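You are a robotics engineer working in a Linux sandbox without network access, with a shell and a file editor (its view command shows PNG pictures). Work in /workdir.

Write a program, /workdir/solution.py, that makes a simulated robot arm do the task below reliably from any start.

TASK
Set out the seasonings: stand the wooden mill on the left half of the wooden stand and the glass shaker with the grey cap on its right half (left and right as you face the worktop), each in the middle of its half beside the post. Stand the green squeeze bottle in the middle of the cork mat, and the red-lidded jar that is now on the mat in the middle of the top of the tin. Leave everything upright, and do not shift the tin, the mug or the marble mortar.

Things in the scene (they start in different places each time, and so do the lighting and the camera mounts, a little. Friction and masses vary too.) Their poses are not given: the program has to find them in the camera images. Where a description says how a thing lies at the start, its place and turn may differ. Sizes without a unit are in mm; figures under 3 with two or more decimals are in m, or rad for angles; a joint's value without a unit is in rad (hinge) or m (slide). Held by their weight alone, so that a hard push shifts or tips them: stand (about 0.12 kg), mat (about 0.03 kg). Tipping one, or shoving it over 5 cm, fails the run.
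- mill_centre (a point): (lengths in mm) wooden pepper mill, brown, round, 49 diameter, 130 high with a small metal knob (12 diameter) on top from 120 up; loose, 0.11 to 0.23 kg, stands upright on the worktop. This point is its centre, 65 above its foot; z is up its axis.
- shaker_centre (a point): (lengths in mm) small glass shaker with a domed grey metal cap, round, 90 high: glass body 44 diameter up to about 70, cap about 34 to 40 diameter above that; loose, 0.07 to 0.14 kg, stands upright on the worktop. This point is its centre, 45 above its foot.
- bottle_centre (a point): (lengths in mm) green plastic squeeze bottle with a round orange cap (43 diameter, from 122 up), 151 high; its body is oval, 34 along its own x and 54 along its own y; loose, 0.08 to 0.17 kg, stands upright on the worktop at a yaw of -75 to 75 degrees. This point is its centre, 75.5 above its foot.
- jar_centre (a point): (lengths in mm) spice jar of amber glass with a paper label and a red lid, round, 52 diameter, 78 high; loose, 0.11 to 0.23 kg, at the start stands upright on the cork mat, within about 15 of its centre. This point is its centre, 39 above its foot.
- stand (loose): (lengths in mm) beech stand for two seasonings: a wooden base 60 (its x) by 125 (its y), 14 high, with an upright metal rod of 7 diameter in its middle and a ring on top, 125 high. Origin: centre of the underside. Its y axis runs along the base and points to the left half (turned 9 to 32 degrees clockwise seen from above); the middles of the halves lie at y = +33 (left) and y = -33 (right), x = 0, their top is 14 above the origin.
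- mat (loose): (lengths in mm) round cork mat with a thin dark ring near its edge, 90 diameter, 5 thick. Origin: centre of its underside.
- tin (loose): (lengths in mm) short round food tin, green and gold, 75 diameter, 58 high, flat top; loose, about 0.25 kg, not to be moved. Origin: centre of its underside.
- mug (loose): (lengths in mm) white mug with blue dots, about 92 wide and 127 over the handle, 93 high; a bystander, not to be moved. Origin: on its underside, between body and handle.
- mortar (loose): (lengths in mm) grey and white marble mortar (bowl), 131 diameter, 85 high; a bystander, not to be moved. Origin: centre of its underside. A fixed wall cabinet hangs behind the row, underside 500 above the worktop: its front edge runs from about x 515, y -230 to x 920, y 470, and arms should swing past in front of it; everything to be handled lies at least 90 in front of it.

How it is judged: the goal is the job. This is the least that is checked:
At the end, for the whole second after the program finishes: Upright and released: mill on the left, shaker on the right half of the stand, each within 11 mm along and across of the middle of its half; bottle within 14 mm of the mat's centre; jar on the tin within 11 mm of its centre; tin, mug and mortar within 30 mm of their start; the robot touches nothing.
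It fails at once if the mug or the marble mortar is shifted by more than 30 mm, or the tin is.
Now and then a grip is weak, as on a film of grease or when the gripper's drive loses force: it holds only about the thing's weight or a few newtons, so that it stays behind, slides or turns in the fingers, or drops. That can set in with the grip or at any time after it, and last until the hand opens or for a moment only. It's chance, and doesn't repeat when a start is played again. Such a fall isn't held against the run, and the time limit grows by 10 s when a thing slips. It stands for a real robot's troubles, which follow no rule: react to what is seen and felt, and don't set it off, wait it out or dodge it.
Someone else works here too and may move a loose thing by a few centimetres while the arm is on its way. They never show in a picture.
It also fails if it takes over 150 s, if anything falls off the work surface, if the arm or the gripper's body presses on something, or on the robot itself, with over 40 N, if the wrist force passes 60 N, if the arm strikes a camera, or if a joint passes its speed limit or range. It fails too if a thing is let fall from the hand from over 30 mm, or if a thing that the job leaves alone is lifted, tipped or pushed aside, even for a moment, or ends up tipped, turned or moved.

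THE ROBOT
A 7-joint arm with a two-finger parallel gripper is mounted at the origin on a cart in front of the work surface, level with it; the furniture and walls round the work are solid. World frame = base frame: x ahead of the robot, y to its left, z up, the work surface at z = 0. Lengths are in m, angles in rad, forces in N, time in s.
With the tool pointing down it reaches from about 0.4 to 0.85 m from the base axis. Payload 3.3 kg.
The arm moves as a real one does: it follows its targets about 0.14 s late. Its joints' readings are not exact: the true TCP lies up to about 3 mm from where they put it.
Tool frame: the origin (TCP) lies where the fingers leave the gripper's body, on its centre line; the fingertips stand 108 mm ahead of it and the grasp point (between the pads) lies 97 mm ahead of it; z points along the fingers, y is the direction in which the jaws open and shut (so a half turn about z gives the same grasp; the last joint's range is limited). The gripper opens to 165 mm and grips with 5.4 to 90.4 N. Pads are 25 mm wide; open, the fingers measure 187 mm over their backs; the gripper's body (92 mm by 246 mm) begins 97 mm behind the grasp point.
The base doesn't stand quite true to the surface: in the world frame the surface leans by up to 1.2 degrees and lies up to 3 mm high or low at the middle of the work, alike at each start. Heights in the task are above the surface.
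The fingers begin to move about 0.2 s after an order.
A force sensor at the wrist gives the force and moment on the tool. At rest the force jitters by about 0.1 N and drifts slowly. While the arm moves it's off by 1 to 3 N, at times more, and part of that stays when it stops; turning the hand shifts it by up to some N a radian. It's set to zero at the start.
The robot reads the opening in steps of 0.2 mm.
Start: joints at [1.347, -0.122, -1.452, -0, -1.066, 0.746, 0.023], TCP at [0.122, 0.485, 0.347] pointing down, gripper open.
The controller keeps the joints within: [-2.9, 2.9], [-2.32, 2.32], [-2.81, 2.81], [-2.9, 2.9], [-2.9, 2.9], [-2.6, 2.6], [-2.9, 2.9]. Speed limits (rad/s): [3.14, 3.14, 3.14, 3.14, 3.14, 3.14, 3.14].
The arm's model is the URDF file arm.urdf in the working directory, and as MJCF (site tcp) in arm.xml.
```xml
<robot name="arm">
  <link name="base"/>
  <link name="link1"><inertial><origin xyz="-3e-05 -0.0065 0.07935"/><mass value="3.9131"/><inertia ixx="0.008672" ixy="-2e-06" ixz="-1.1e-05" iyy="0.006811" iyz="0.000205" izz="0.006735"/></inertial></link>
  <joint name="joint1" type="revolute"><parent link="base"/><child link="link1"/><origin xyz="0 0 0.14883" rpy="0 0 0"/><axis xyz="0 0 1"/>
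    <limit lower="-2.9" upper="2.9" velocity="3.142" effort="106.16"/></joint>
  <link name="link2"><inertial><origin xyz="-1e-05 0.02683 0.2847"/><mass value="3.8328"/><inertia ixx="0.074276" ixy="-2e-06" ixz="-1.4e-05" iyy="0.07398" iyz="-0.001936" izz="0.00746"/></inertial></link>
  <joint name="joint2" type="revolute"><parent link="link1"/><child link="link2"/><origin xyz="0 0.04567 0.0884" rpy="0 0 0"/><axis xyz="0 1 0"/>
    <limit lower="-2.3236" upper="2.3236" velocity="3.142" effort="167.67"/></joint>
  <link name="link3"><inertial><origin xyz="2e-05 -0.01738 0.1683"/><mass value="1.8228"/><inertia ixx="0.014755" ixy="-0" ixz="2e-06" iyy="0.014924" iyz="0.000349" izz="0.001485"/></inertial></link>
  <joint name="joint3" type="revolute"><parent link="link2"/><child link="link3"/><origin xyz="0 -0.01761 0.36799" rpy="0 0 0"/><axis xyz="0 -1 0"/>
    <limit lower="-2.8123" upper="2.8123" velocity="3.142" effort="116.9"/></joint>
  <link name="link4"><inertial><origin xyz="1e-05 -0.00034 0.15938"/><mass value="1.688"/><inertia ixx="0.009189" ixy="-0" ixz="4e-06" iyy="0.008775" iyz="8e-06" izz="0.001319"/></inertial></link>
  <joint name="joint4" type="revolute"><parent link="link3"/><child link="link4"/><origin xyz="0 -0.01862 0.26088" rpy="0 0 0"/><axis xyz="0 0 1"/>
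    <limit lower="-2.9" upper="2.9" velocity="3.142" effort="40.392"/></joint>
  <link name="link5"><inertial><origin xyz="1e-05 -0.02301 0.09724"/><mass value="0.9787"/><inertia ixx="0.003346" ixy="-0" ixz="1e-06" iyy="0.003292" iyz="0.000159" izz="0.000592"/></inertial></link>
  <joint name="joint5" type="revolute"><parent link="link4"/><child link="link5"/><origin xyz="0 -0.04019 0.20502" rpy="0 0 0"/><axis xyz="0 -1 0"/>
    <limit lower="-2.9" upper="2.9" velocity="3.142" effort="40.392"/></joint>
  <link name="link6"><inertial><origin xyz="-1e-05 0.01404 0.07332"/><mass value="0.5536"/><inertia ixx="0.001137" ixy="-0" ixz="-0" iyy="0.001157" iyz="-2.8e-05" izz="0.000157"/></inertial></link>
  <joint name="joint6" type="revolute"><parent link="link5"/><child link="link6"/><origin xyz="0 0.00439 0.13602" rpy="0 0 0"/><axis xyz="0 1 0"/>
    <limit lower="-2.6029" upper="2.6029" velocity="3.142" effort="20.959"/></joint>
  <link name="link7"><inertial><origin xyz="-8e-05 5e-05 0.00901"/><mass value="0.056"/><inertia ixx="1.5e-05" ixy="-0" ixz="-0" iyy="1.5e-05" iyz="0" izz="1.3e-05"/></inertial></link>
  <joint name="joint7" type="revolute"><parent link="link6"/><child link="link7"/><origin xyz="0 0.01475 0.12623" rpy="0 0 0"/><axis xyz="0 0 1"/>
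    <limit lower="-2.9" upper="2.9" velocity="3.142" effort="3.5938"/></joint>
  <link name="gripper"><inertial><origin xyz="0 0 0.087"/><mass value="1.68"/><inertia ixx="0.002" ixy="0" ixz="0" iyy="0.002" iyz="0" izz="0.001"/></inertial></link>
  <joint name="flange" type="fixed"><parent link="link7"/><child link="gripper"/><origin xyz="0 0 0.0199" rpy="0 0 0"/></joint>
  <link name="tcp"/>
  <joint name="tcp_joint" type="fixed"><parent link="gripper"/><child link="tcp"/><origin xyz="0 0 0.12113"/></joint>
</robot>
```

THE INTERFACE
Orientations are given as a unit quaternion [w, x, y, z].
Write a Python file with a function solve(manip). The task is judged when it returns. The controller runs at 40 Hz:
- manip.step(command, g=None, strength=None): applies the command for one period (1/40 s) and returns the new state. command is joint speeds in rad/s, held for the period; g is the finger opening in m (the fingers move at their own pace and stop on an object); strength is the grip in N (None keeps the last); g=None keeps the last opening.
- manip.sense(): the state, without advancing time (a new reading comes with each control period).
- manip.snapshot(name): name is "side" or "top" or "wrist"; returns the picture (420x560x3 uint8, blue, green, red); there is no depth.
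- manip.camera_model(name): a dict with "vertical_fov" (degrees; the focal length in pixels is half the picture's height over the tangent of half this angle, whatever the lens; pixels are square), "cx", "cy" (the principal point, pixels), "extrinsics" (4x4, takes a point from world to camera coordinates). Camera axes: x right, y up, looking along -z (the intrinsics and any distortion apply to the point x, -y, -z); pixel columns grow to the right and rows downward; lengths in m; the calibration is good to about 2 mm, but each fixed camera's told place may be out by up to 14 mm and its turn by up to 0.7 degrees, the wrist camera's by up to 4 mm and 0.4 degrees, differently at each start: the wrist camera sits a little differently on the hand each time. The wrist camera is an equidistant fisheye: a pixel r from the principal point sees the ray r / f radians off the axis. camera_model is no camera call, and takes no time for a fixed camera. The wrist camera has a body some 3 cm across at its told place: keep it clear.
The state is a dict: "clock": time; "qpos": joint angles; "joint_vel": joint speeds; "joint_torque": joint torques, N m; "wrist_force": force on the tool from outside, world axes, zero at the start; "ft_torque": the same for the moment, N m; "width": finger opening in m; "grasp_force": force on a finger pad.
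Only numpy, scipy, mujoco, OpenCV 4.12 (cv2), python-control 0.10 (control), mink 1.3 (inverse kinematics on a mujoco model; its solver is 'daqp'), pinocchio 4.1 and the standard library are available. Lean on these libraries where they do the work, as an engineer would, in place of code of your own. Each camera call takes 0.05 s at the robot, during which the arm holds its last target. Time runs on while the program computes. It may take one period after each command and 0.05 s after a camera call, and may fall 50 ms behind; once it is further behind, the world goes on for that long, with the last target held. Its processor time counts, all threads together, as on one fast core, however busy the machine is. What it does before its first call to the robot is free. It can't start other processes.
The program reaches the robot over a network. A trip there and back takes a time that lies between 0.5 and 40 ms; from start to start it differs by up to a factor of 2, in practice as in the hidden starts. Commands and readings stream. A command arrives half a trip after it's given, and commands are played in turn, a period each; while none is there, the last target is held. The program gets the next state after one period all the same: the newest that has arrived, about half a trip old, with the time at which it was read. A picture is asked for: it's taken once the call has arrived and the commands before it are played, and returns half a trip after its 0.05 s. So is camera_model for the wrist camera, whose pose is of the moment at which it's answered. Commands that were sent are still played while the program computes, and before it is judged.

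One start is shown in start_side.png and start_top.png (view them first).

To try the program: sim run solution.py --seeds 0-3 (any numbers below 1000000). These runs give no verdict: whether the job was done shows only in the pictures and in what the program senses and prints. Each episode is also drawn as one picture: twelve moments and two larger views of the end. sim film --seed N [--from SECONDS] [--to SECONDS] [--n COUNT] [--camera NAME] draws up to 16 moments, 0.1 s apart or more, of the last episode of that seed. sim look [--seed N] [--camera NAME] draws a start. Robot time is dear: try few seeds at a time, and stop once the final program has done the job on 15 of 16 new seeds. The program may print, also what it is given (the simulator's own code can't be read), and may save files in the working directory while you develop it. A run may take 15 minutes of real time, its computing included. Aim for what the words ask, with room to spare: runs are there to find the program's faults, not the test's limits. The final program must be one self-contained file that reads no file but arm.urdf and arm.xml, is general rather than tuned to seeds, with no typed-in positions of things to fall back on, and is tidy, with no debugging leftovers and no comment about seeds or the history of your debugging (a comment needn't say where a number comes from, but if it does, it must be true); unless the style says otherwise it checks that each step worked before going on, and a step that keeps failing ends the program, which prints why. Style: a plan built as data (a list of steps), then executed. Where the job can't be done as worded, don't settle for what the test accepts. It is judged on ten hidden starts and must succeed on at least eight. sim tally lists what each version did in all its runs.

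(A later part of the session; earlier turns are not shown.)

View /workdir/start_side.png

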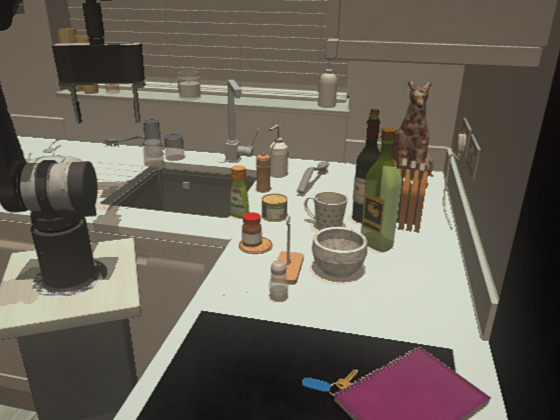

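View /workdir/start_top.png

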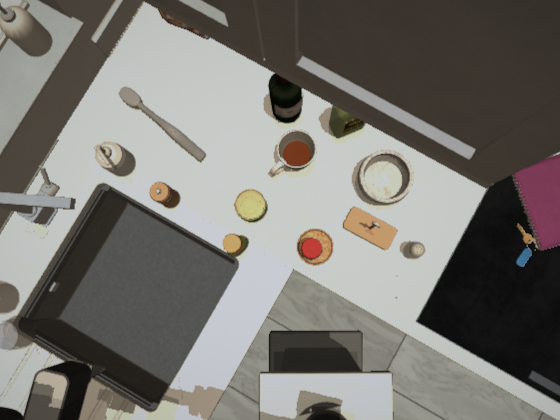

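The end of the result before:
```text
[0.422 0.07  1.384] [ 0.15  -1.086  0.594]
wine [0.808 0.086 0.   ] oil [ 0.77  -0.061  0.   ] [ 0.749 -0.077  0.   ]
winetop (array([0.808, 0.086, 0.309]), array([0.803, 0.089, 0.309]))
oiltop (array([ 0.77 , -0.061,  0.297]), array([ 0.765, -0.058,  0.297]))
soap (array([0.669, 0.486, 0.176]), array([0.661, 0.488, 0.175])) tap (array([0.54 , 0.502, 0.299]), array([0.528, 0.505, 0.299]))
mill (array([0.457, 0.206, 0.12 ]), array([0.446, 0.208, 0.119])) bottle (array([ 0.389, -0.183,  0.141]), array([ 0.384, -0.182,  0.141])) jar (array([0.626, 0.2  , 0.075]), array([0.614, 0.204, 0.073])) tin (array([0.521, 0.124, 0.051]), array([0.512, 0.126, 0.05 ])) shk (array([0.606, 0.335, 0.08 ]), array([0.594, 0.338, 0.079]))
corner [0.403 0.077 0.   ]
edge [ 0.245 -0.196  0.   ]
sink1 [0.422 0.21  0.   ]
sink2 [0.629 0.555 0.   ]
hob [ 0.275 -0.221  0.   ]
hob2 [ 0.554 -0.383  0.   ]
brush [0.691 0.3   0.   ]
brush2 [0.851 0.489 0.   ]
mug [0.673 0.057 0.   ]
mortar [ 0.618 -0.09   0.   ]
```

```bash
cd /workdir; cat > dev/base.py <<'E'
import numpy as np, mujoco, mink
from scipy.spatial.transform import Rotation as Rot
DT=1/40
class Arm:
    def __init__(s,m):
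        s.m=m; s.model=mujoco.MjModel.from_xml_path('arm.xml'); s.cfg=mink.Configuration(s.model); s.d=mujoco.MjData(s.model)
        s.task=mink.FrameTask('tcp','site',1.0,0.5,lm_damping=1e-3); s.post=mink.PostureTask(s.model,cost=np.array([1,1,1,10,1,1,1])*2e-3,gain=0.05)
        s.lim=[mink.ConfigurationLimit(s.model),mink.VelocityLimit(s.model,{f'joint{i}':2.2 for i in range(1,8)})]
        s.st=m.sense(); s.cfg.update(s.st['qpos']); s.q0=s.st['qpos'].copy(); s.log=[]
        T=s.fk(s.q0); s.p=T[:3,3].copy(); s.yaw=np.arctan2(T[1,0],T[0,0])
    def fk(s,q):
        s.d.qpos[:]=q; mujoco.mj_kinematics(s.model,s.d); T=np.eye(4); T[:3,:3]=s.d.site_xmat[0].reshape(3,3); T[:3,3]=s.d.site_xpos[0]; return T
    def tick(s,p,yaw,g=None,f=None):
        R=Rot.from_euler('z',yaw).as_matrix()@np.diag([1,-1,-1.])
        s.task.set_target(mink.SE3.from_rotation_and_translation(mink.SO3.from_matrix(R),p))
        q=s.q0.copy(); q[[0,6]]=s.cfg.q[[0,6]]; s.post.set_target(q)
        v=mink.solve_ik(s.cfg,[s.task,s.post],DT,'daqp',limits=s.lim); s.cfg.integrate_inplace(v,DT)
        s.st=s.m.step(v,g,f); s.p=p; s.yaw=yaw; s.log.append(dict(s.st,qt=s.cfg.q.copy(),p=p))
    def move(s,p,yaw,v=0.25):
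        p=np.array(p,float);p0,y0=s.p.copy(),s.yaw; T=max(np.linalg.norm(p-p0)/v,abs(yaw-y0)/1.0,0.5); n=int(T/DT)
        for i in range(1,n+1):
            t=i/n; k=t**3*(10-15*t+6*t*t); s.tick(p0+k*(p-p0),y0+k*(yaw-y0))
    def wait(s,t,g=None,f=None):
        for i in range(int(t/DT)): s.tick(s.p,s.yaw,g,f)
E
python - <<E
import sys; sys.path.insert(0,'dev')
from base import *
np.set_printoptions(precision=4,suppress=True)
class M:
    def sense(s): return dict(qpos=np.array([ 1.349 , -0.1201, -1.4545,  0.0018, -1.0671,  0.7438,  0.0225]))
    def step(s,*a): return {}
a=Arm(M()); T=a.fk(a.q0); print(T,a.yaw)
E_=np.array([[ 0.9703, -0.2418, -0.0005,  0.0148],[ 0.2353,  0.945 , -0.2273, -0.4581],[ 0.0554,  0.2204,  0.9738, -0.5638],[0,0,0,1]])
print(np.linalg.inv(T)@np.linalg.inv(E_))
import time;t=time.time()
for p in [(.45,.1,.3),(.4,-.2,.15),(.65,.3,.15),(.4,.1,.15)]:
    a.move(p,a.yaw-.5);print(a.cfg.q,a.fk(a.cfg.q)[:3,3],a.d.xpos[1:,[0,2]].ravel())
print((time.time()-t)/len(a.log))
E
```

```text
[[-0.2415 -0.9704 -0.0025  0.1206]
 [-0.9704  0.2415 -0.0032  0.485 ]
 [ 0.0037  0.0017 -1.      0.344 ]
 [ 0.      0.      0.      1.    ]] -1.8146647282643662
[[ 0.0003 -0.9747 -0.2237 -0.0742]
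 [-1.     -0.0006  0.0011  0.0144]
 [-0.0012  0.2236 -0.9747 -0.1013]
 [ 0.      0.      0.      1.    ]]
[ 0.2439 -0.2226 -1.6231  0.     -1.0856  0.6554 -0.5831] [0.45 0.1  0.3 ] [ 0.      0.1488 -0.011   0.2372 -0.0856  0.5961  0.1684  0.6404  0.3742
  0.6751  0.4536  0.5673  0.45    0.441   0.45    0.4211]
[-0.4377 -0.2048 -1.9004  0.     -0.9923  0.4537 -0.7646] [ 0.4  -0.2   0.15] [ 0.      0.1488  0.0194  0.2372 -0.0559  0.5975  0.1707  0.565   0.3379
  0.5395  0.3937  0.4173  0.4     0.291   0.4     0.2711]
[ 0.4486  0.4653 -1.2004  0.     -0.7831  0.6928  0.6217] [0.65 0.3  0.15] [ 0.      0.1488 -0.0198  0.2372  0.1366  0.5661  0.3787  0.5414  0.58
  0.5219  0.6564  0.4173  0.65    0.291   0.65    0.2711]
[ 0.2731 -0.2979 -1.9722  0.     -1.037   0.4303  0.9462] [0.4  0.1  0.15] [ 0.      0.1488 -0.0123  0.2372 -0.1116  0.589   0.1433  0.5621  0.3505
  0.5409  0.404   0.4173  0.4     0.291   0.4     0.2711]
9.032336148348721e-05
```

```bash
cd /workdir; mkdir -p data; cat dev/base.py > dev/p1.py; cat >> dev/p1.py <<'E'
import pickle,time,zlib
def solve(m):
    a=Arm(m); out=[]
    def shot(n):
        out.append(dict(name=n,img=m.snapshot(n),cam=m.camera_model(n),st=m.sense(),qt=a.cfg.q.copy()))
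    shot('top');shot('side');shot('wrist')
    H=lambda d:np.radians(d)-np.pi
    for p,h in [((.47,.22,.33),0),((.43,.08,.33),-30),((.36,-.1,.33),-30),((.42,-.13,.29),-100),((.49,.05,.29),-100),((.56,.22,.29),-30),((.53,.15,.29),60)]:
        a.move(p,H(h)); a.wait(.4); shot('wrist')
    shot('top');shot('side')
    a.wait(1.2,0.05,20); shot('wrist'); a.wait(.8,0.0,20); shot('wrist')
    k=len([1 for i in range(100) if __import__('os').path.exists(f'data/s{i}.pkl')])
    pickle.dump((out,a.log),open(f'data/s{zlib.crc32(out[0]["cam"]["extrinsics"].tobytes())%1000}.pkl','wb'))
E
sim run dev/p1.py --seeds 0-2; ls data
```

```text
seed 0: ran (14.97 s)
  peaks (forces smoothed over 0.04 s; joint_speed as a share of its limit): {'wrist_N': 4.6, 'joint_speed': 0.63}
seed 1: ran (14.88 s)
  peaks (forces smoothed over 0.04 s; joint_speed as a share of its limit): {'wrist_N': 4.6, 'joint_speed': 0.63}
seed 2: ran (14.95 s)
  peaks (forces smoothed over 0.04 s; joint_speed as a share of its limit): {'wrist_N': 4.6, 'joint_speed': 0.63}
seed 0 drawn, picture: /workdir/pics/film_5_0.png
seed 1 drawn, picture: /workdir/pics/film_5_1.png
seed 2 drawn, picture: /workdir/pics/film_5_2.png
3 run
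s50.pkl
s505.pkl
s780.pkl
```

```bash
cd /workdir; cat > dev/v.py <<'E'
import pickle,glob,cv2,sys
sys.path.insert(0,'dev')
from base import *
np.set_printoptions(precision=4,suppress=True,linewidth=150)
class M:
    def sense(s): return dict(qpos=np.zeros(7))
a=Arm(M())
for f in sorted(glob.glob('data/*.pkl')):
    out,log=pickle.load(open(f,'rb'))
    ims=[o['img'] for o in out[3:]][:9]
    cv2.imwrite('pics/'+f[5:-4]+'.png',np.vstack([np.hstack(ims[i:i+3]) for i in range(0,9,3)]))
    for o in out:
        if o['name']=='wrist':
            T=a.fk(o['st']['qpos']); X=np.linalg.inv(T)@np.linalg.inv(o['cam']['extrinsics'])
            print(X[:3,3],Rot.from_matrix(X[:3,:3]).as_euler('xyz'),(T[:3,3]-a.fk(o['qt'])[:3,3])*1e3,o['st']['wrist_force'],o['st']['width'])
    print(out[2]['cam'].keys(),out[2]['cam']['cx'])
print([(round(l['clock'],3),round(l['width'],4),round(l['grasp_force'],1)) for l in log[-82:]])
E
python dev/v.py
```

View /workdir/pics/s50.png

View /workdir/pics/s505.png

```text
[-0.0742  0.0145 -0.1013] [ 2.9161  0.0011 -1.5705] [-0.0009 -0.0058 -0.0069] [-0.0853 -0.1778 -0.2573] 0.165288
[-0.0741  0.0145 -0.1013] [ 2.916   0.0012 -1.5706] [-0.4637 -0.2977  2.6606] [-2.5967  0.2996 -0.1893] 0.165288
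[-0.0742  0.0145 -0.1013] [ 2.9162  0.0011 -1.5705] [ 0.7224 -0.0921  2.4264] [-2.8399  0.9142 -0.1438] 0.165288
[-0.0742  0.0145 -0.1013] [ 2.9161  0.0011 -1.5705] [ 0.1351 -0.4102  2.4222] [-3.0678  0.9517 -0.2564] 0.165288
[-0.0742  0.0145 -0.1013] [ 2.9161  0.0011 -1.5705] [-0.1369 -1.1512  2.3241] [-2.9778  3.3819 -0.059 ] 0.165288
[-0.0742  0.0145 -0.1013] [ 2.9161  0.0012 -1.5706] [-0.0315 -2.0132  2.6981] [-2.7117  3.382  -0.2357] 0.165288
[-0.0742  0.0145 -0.1013] [ 2.9162  0.0011 -1.5705] [ 0.6176 -1.7729  2.9972] [-3.3151  1.1048  0.2094] 0.165288
[-0.0742  0.0145 -0.1013] [ 2.9161  0.0011 -1.5706] [ 1.1769 -1.2714  2.8265] [-0.1472 -0.0712 -0.0727] 0.165288
[-0.0742  0.0145 -0.1013] [ 2.9161  0.0011 -1.5705] [ 1.0059 -1.4388  2.7865] [-0.0911 -0.2383 -0.032 ] 0.050055
[-0.0742  0.0145 -0.1013] [ 2.9161  0.0011 -1.5705] [ 1.004  -1.439   2.7868] [-0.277  -0.3223 -0.064 ] 0.000426
dict_keys(['vertical_fov', 'cx', 'cy', 'extrinsics']) 280.51402601857365
[-0.0742  0.0145 -0.1013] [ 2.9161  0.0011 -1.5705] [ 0.0022 -0.0053 -0.0049] [-0.0458 -0.1885 -0.1358] 0.165288
[-0.0742  0.0145 -0.1013] [ 2.9161  0.0011 -1.5705] [-0.5017 -0.2876  2.6605] [-1.018  -0.8256  0.0651] 0.165288
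[-0.0742  0.0145 -0.1013] [ 2.9161  0.0011 -1.5705] [ 0.748  -0.1177  2.4323] [-0.7178 -1.0134  0.1114] 0.165288
[-0.0742  0.0145 -0.1013] [ 2.9161  0.0011 -1.5705] [ 0.135  -0.4138  2.4192] [-0.5268 -0.3903  0.4394] 0.165288
[-0.0742  0.0145 -0.1013] [ 2.9161  0.0011 -1.5705] [-0.1351 -1.1521  2.3254] [-0.9694  0.1933 -0.2794] 0.165288
[-0.0742  0.0145 -0.1013] [ 2.9161  0.0011 -1.5705] [-0.0293 -2.0167  2.6963] [-1.4479  0.219  -0.181 ] 0.165288
[-0.0742  0.0145 -0.1013] [ 2.9161  0.0011 -1.5705] [ 0.6187 -1.7699  2.9959] [-1.3999 -0.804  -0.0958] 0.165288
[-0.0742  0.0145 -0.1013] [ 2.9161  0.0011 -1.5705] [ 1.178  -1.2706  2.8299] [ 0.1018 -0.5163  0.154 ] 0.165288
[-0.0742  0.0145 -0.1013] [ 2.9161  0.0011 -1.5705] [ 1.0051 -1.4395  2.7866] [-0.0198 -0.6455  0.1851] 0.050055
[-0.0742  0.0145 -0.1013] [ 2.9161  0.0011 -1.5705] [ 1.0065 -1.4372  2.7893] [ 0.1023 -0.512   0.0081] 0.000426
dict_keys(['vertical_fov', 'cx', 'cy', 'extrinsics']) 280.51402601857365
[-0.0742  0.0145 -0.1013] [ 2.9161  0.0011 -1.5705] [ 0.0002 -0.0074 -0.0077] [-0.0027 -0.1008 -0.0012] 0.165288
[-0.0742  0.0145 -0.1013] [ 2.9161  0.0011 -1.5705] [-0.4667 -0.2978  2.6565] [ 2.0854 -2.4277 -0.3789] 0.165288
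[-0.0742  0.0145 -0.1013] [ 2.9161  0.0011 -1.5705] [ 0.7473 -0.1222  2.4274] [ 1.8855 -4.4047 -0.2083] 0.165288
[-0.0742  0.0145 -0.1013] [ 2.9161  0.0011 -1.5705] [ 0.1327 -0.4083  2.4194] [ 1.8216 -4.4337 -0.0911] 0.165288
[-0.0742  0.0145 -0.1013] [ 2.9161  0.0011 -1.5705] [-0.1366 -1.1502  2.3217] [-1.0681 -5.7548 -0.4507] 0.165288
[-0.0742  0.0145 -0.1013] [ 2.9161  0.0011 -1.5705] [-0.032  -2.0166  2.7   ] [-0.642  -5.688  -0.3226] 0.165288
[-0.0742  0.0145 -0.1013] [ 2.9161  0.0011 -1.5705] [ 0.6113 -1.7627  2.9866] [ 2.0184 -4.5055 -0.1691] 0.165288
[-0.0742  0.0145 -0.1013] [ 2.9161  0.0011 -1.5705] [ 1.1721 -1.2675  2.8236] [ 0.2672 -0.3163 -0.4728] 0.165288
[-0.0742  0.0145 -0.1013] [ 2.9161  0.0011 -1.5705] [ 1.0014 -1.4376  2.7842] [ 0.4454 -0.1801 -0.4936] 0.050055
[-0.0742  0.0145 -0.1013] [ 2.9161  0.0011 -1.5705] [ 1.0015 -1.4358  2.7851] [ 0.6636 -0.1138 -0.4822] 0.000426
dict_keys(['vertical_fov', 'cx', 'cy', 'extrinsics']) 280.51402601857365
[(11.25, 0.1653, 0.0), (11.275, 0.1653, 0.0), (11.3, 0.1653, 0.0), (11.542, 0.1653, 0.0), (11.567, 0.1653, 0.0), (11.592, 0.1653, 0.0), (11.617, 0.1653, 0.0), (11.642, 0.1653, 0.0), (11.667, 0.1653, 0.0), (11.692, 0.1653, 0.0), (11.717, 0.1653, 0.0), (11.742, 0.1649, 0.0), (11.767, 0.1623, 0.0), (11.792, 0.1578, 0.0), (11.817, 0.1527, 0.0), (11.842, 0.147, 0.0), (11.867, 0.1408, 0.0), (11.892, 0.1344, 0.0), (11.917, 0.128, 0.0), (11.942, 0.1214, 0.0), (11.967, 0.1148, 0.0), (11.992, 0.1082, 0.0), (12.017, 0.1016, 0.0), (12.042, 0.095, 0.0), (12.067, 0.0884, 0.0), (12.092, 0.0818, 0.0), (12.117, 0.0752, 0.0), (12.142, 0.0686, 0.0), (12.167, 0.062, 0.0), (12.192, 0.0571, 0.0), (12.217, 0.0541, 0.0), (12.242, 0.0524, 0.0), (12.267, 0.0515, 0.0), (12.292, 0.0509, 0.0), (12.317, 0.0505, 0.0), (12.342, 0.0503, 0.0), (12.367, 0.0503, 0.0), (12.392, 0.0501, 0.0), (12.417, 0.0501, 0.0), (12.442, 0.0501, 0.0), (12.467, 0.0501, 0.0), (12.492, 0.0501, 0.0), (12.517, 0.0501, 0.0), (12.542, 0.0501, 0.0), (12.567, 0.0501, 0.0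), (12.592, 0.0501, 0.0), (12.617, 0.0501, 0.0), (12.642, 0.0501, 0.0), (12.667, 0.0501, 0.0), (12.692, 0.0501, 0.0), (12.8, 0.0501, 0.0), (12.825, 0.0501, 0.0), (12.85, 0.0501, 0.0), (12.875, 0.0501, 0.0), (12.9, 0.0501, 0.0), (12.925, 0.0501, 0.0), (12.95, 0.0501, 0.0), (12.975, 0.0501, 0.0), (13.0, 0.0496, 0.0), (13.025, 0.0471, 0.0), (13.05, 0.0426, 0.0), (13.075, 0.0375, 0.0), (13.1, 0.0317, 0.0), (13.125, 0.0256, 0.0), (13.15, 0.0192, 0.0), (13.175, 0.0128, 0.0), (13.2, 0.0075, 0.0), (13.225, 0.0045, 0.0), (13.25, 0.0026, 0.0), (13.275, 0.0015, 0.0), (13.3, 0.0009, 0.0), (13.325, 0.0006, 0.0), (13.35, 0.0004, 0.0), (13.375, 0.0004, 0.0), (13.4, 0.0004, 0.0), (13.425, 0.0004, 0.0), (13.45, 0.0004, 0.0), (13.475, 0.0004, 0.0), (13.5, 0.0004, 0.0), (13.525, 0.0004, 0.0), (13.55, 0.0004, 0.0), (13.575, 0.0004, 0.0)]
```

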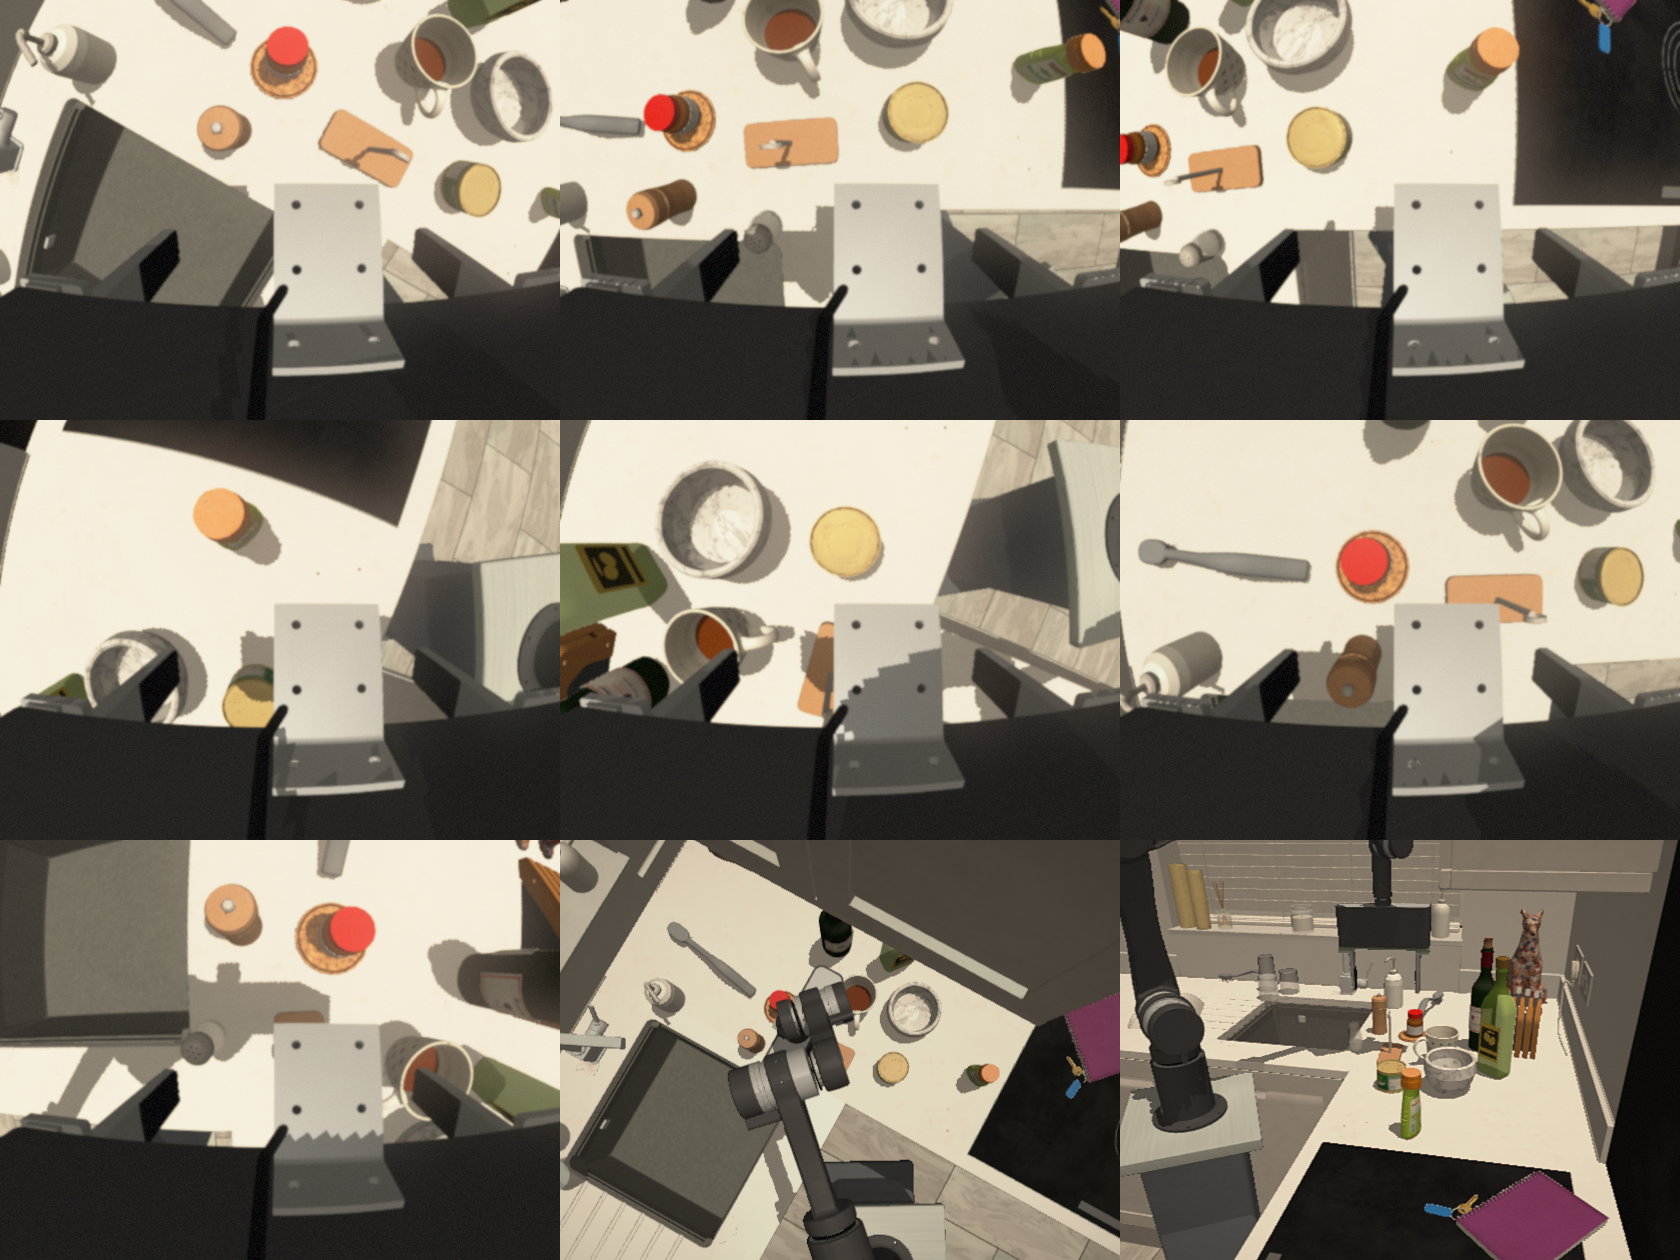

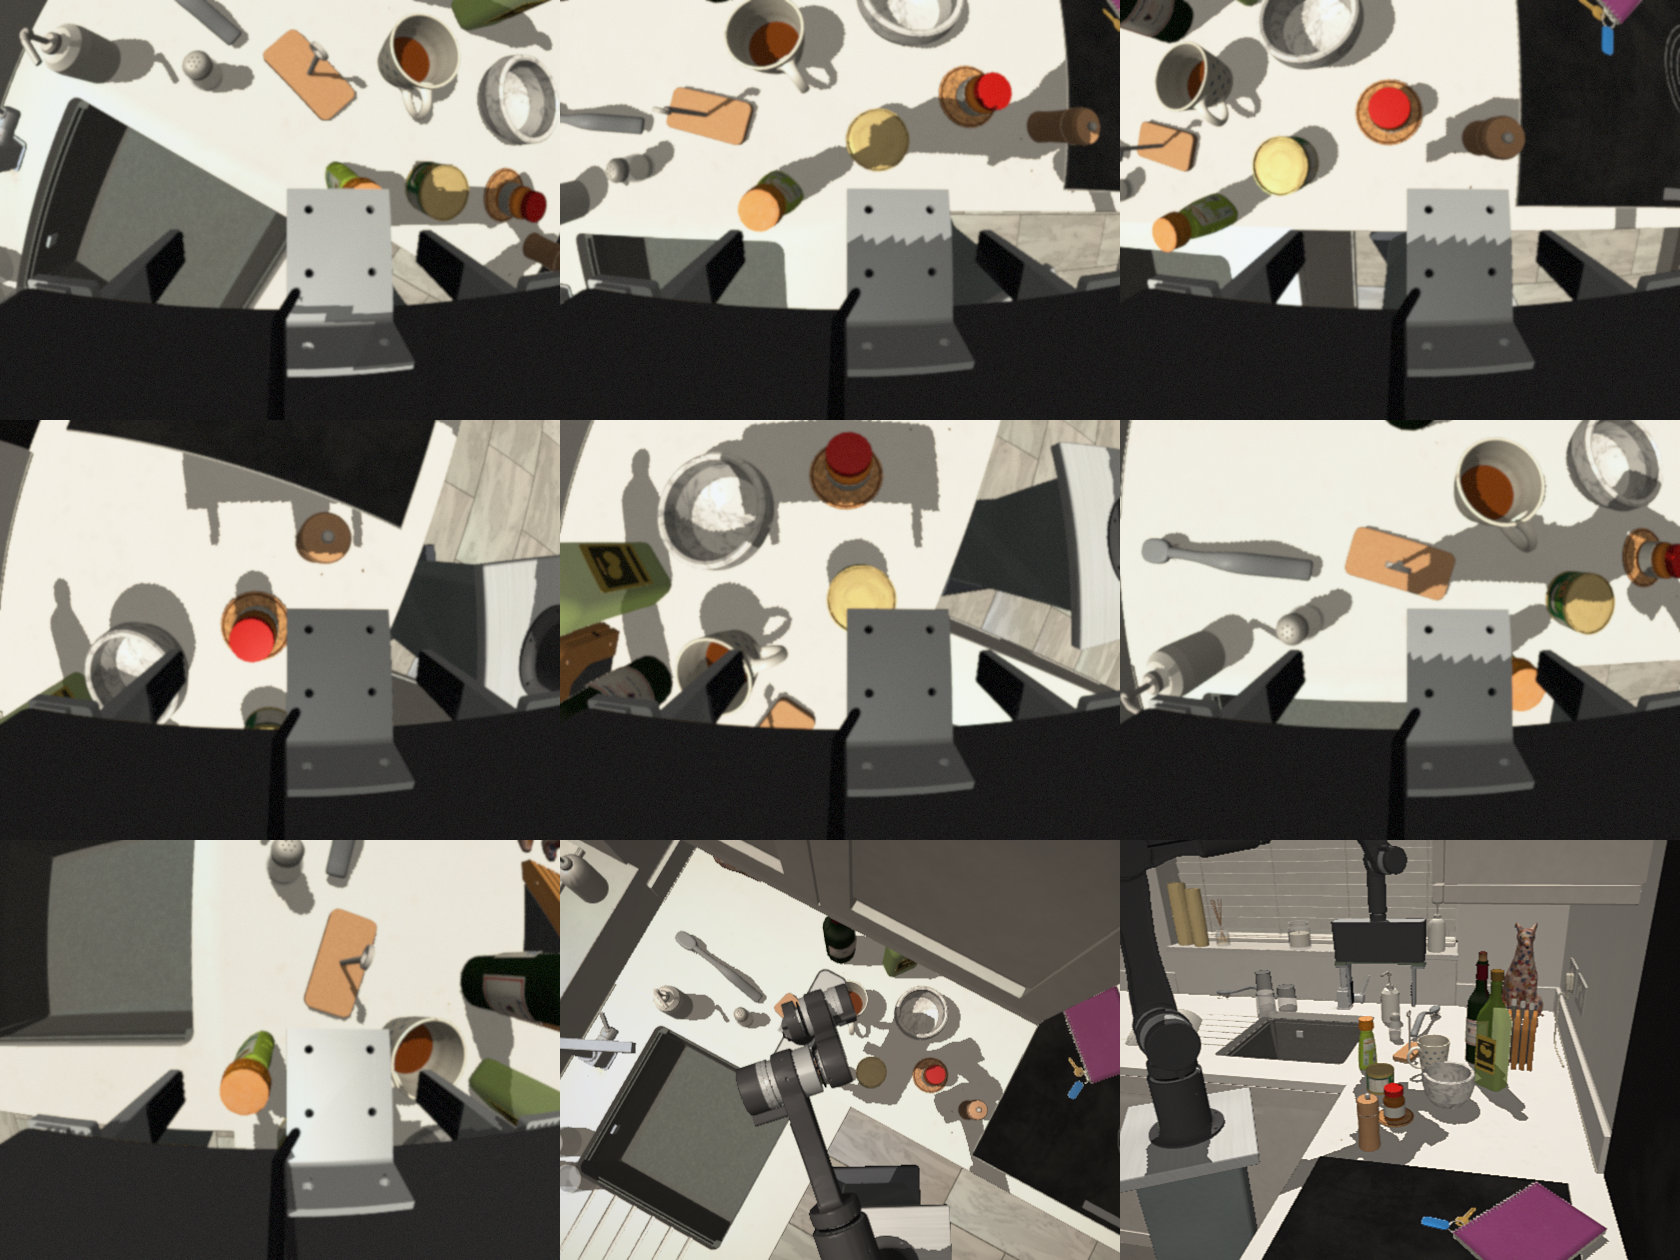

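```bash
cd /workdir; cat > dev/v2.py <<'E'
import pickle,cv2,numpy as np
A=pickle.load(open('data/s50.pkl','rb'))[0];B=pickle.load(open('data/s505.pkl','rb'))[0];C=pickle.load(open('data/s780.pkl','rb'))[0]
def c(o,x,y,h=50): return cv2.resize(cv2.getRectSubPix(o['img'],(2*h,2*h),(x,y)),(400,400),interpolation=cv2.INTER_CUBIC)
t=[c(B[3],205,68),c(B[4],80,165),c(B[8],185,200),c(A[4],200,230),c(A[4],100,205),c(B[4],505,125),c(B[5],75,220),c(A[4],505,60),c(A[4],120,118),c(B[9],340,125,60),c(A[5],95,170),c(A[3],470,188)]
cv2.imwrite('pics/a.png',np.vstack([np.hstack(t[i:i+4]) for i in range(0,12,4)]))
cv2.imwrite('pics/b.png',np.vstack([np.hstack([C[3]['img'],C[4]['img'],C[5]['img']]),np.hstack([C[8]['img'],C[-2]['img'],C[-1]['img']])]))
log=pickle.load(open('data/s780.pkl','rb'))[1]
im=np.full((600,1500,3),255,np.uint8)
F=np.array([l['wrist_force'] for l in log]);P=np.array([l['p'] for l in log])
for k,col in enumerate([(0,0,255),(0,160,0),(255,0,0)]):
    cv2.polylines(im,[np.c_[np.arange(len(F))*3,300-F[:,k]*50].astype(np.int32)],False,col)
for y in range(0,600,50): cv2.line(im,(0,y),(1500,y),(220,220,220))
cv2.imwrite('pics/c.png',im)
E
python dev/v2.py; python -c "import matplotlib"
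```

View /workdir/pics/a.png

View /workdir/pics/b.png

View /workdir/pics/c.png

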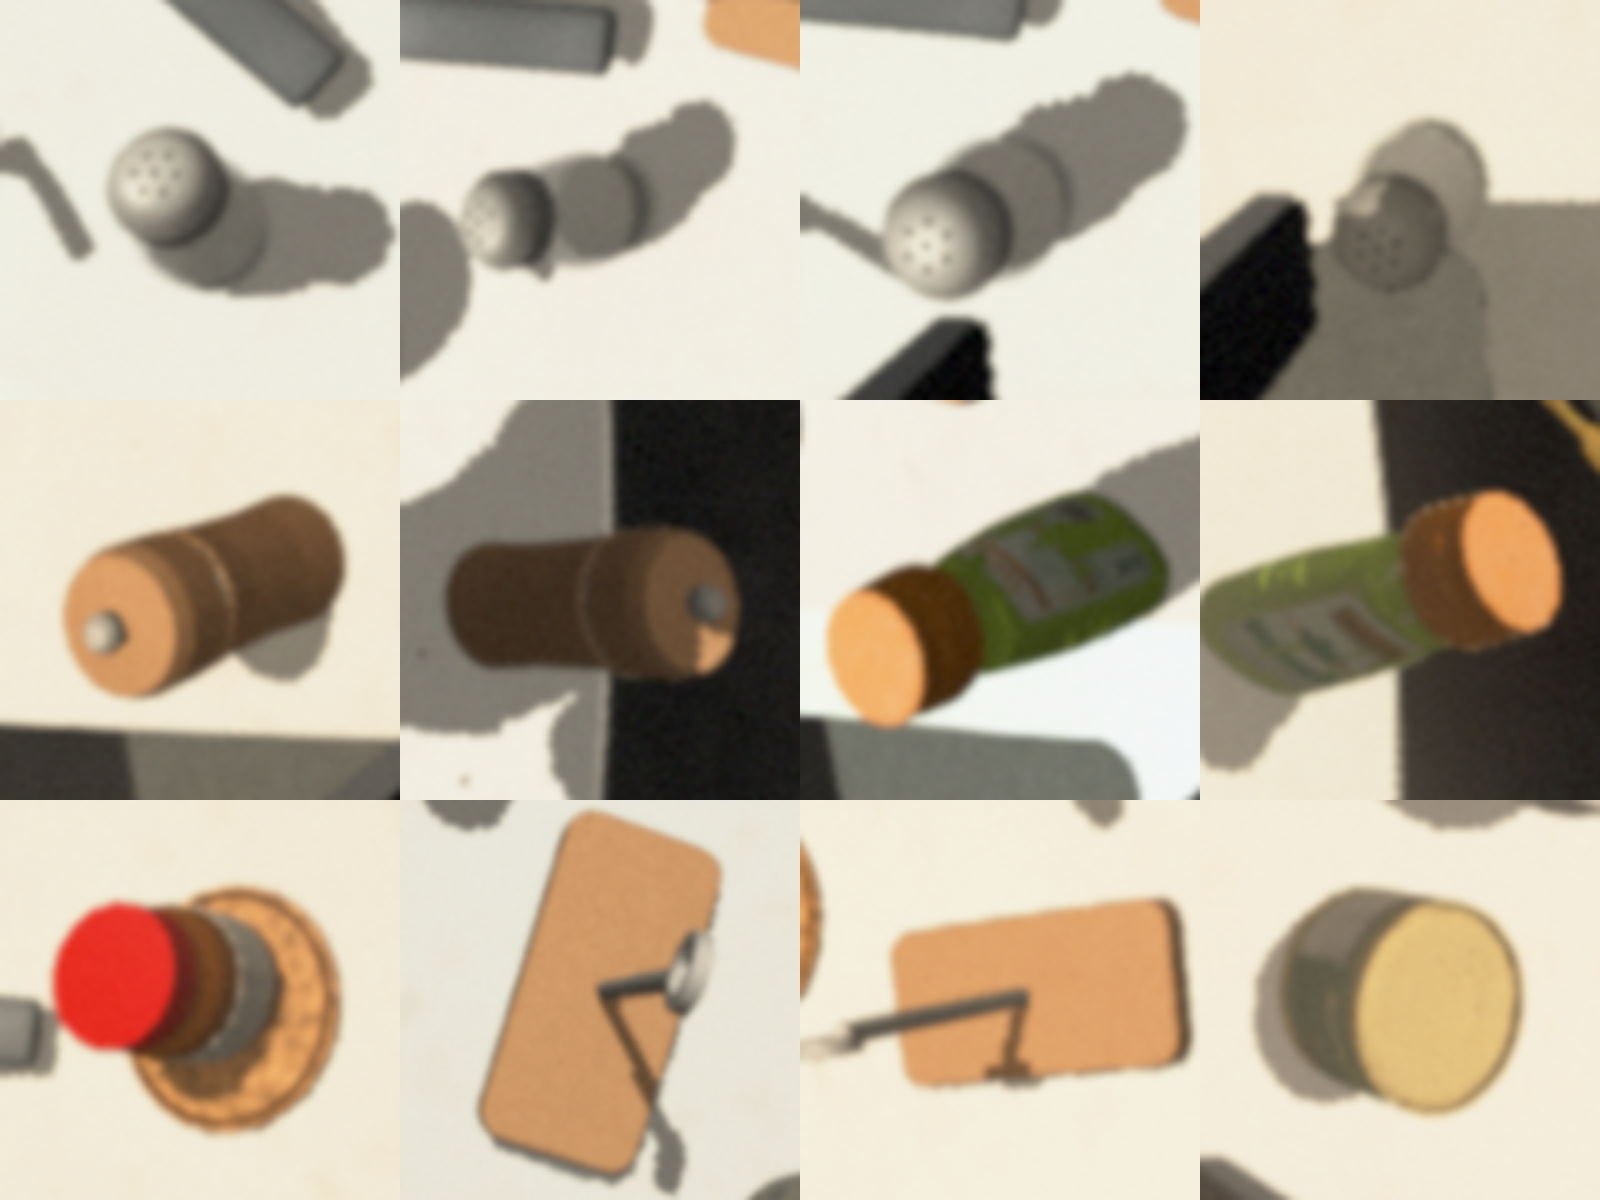

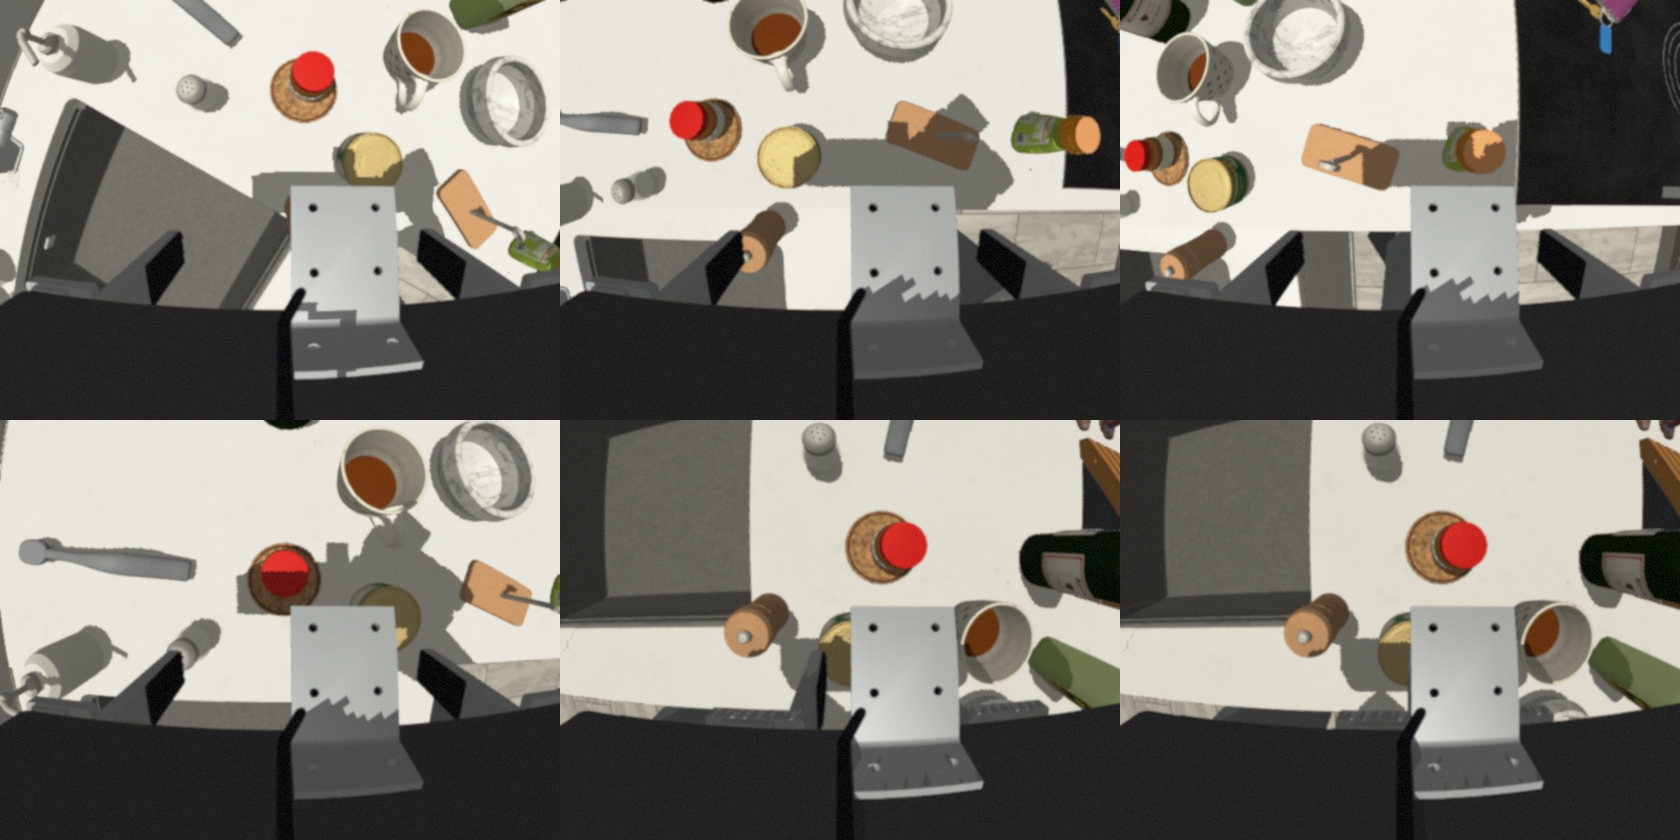

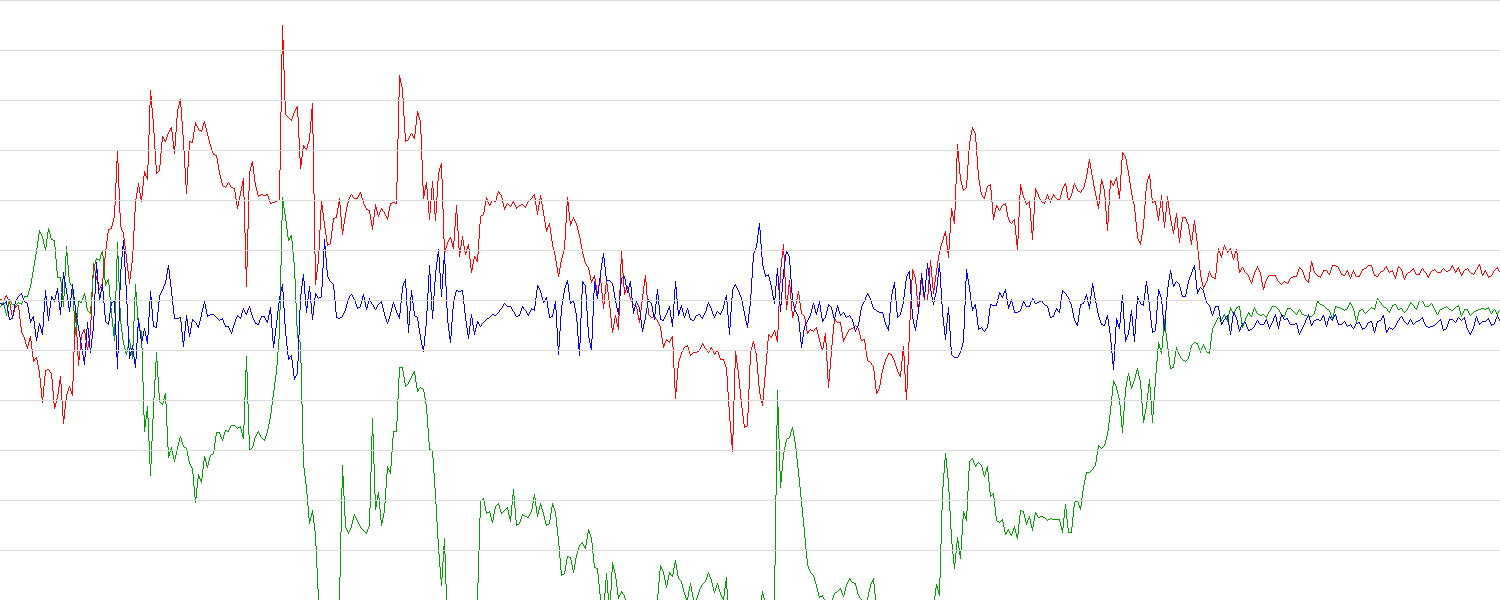

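```bash
cd /workdir; cat > dev/v3.py <<'E'
import pickle,cv2,numpy as np
A=pickle.load(open('data/s50.pkl','rb'))[0];B=pickle.load(open('data/s505.pkl','rb'))[0];C=pickle.load(open('data/s780.pkl','rb'))[0]
def c(im,x,y,h=50,g=.6): return (255*(cv2.resize(cv2.getRectSubPix(im,(2*h,2*h),(x,y)),(500,500),interpolation=cv2.INTER_CUBIC)/255.)**g).astype(np.uint8)
t=[c(A[11]['img'],265,110,60),c(cv2.imread('looks/side_2.png'),90,90,60),c(C[4]['img'],130,260,70,.4),c(B[1]['img'],250,250,65),c(A[1]['img'],280,255,50),c(C[1]['img'],255,215,50)]
cv2.imwrite('pics/a.png',np.vstack([np.hstack(t[i:i+3]) for i in range(0,6,3)]))
def ch(im):
    f=cv2.GaussianBlur(im.astype(np.float32),(0,0),.7); g=f.mean(2); w=np.median(f[g>np.percentile(g,80)],0)
    L=np.log(f/w+.04); u=L[...,2]-L[...,1]; v=L[...,1]-L[...,0]
    return np.hstack([np.clip(np.dstack([u]*3)*200+80,0,255),np.clip(np.dstack([v]*3)*200+50,0,255)]).astype(np.uint8)
cv2.imwrite('pics/b.png',np.vstack([ch(B[4]['img'])[:260],ch(C[4]['img'])[:260],ch(A[4]['img'])[:260],ch(cv2.imread('looks/top_6.png'))[80:320]]))
E
python dev/v3.py
```

View /workdir/pics/a.png

View /workdir/pics/b.png

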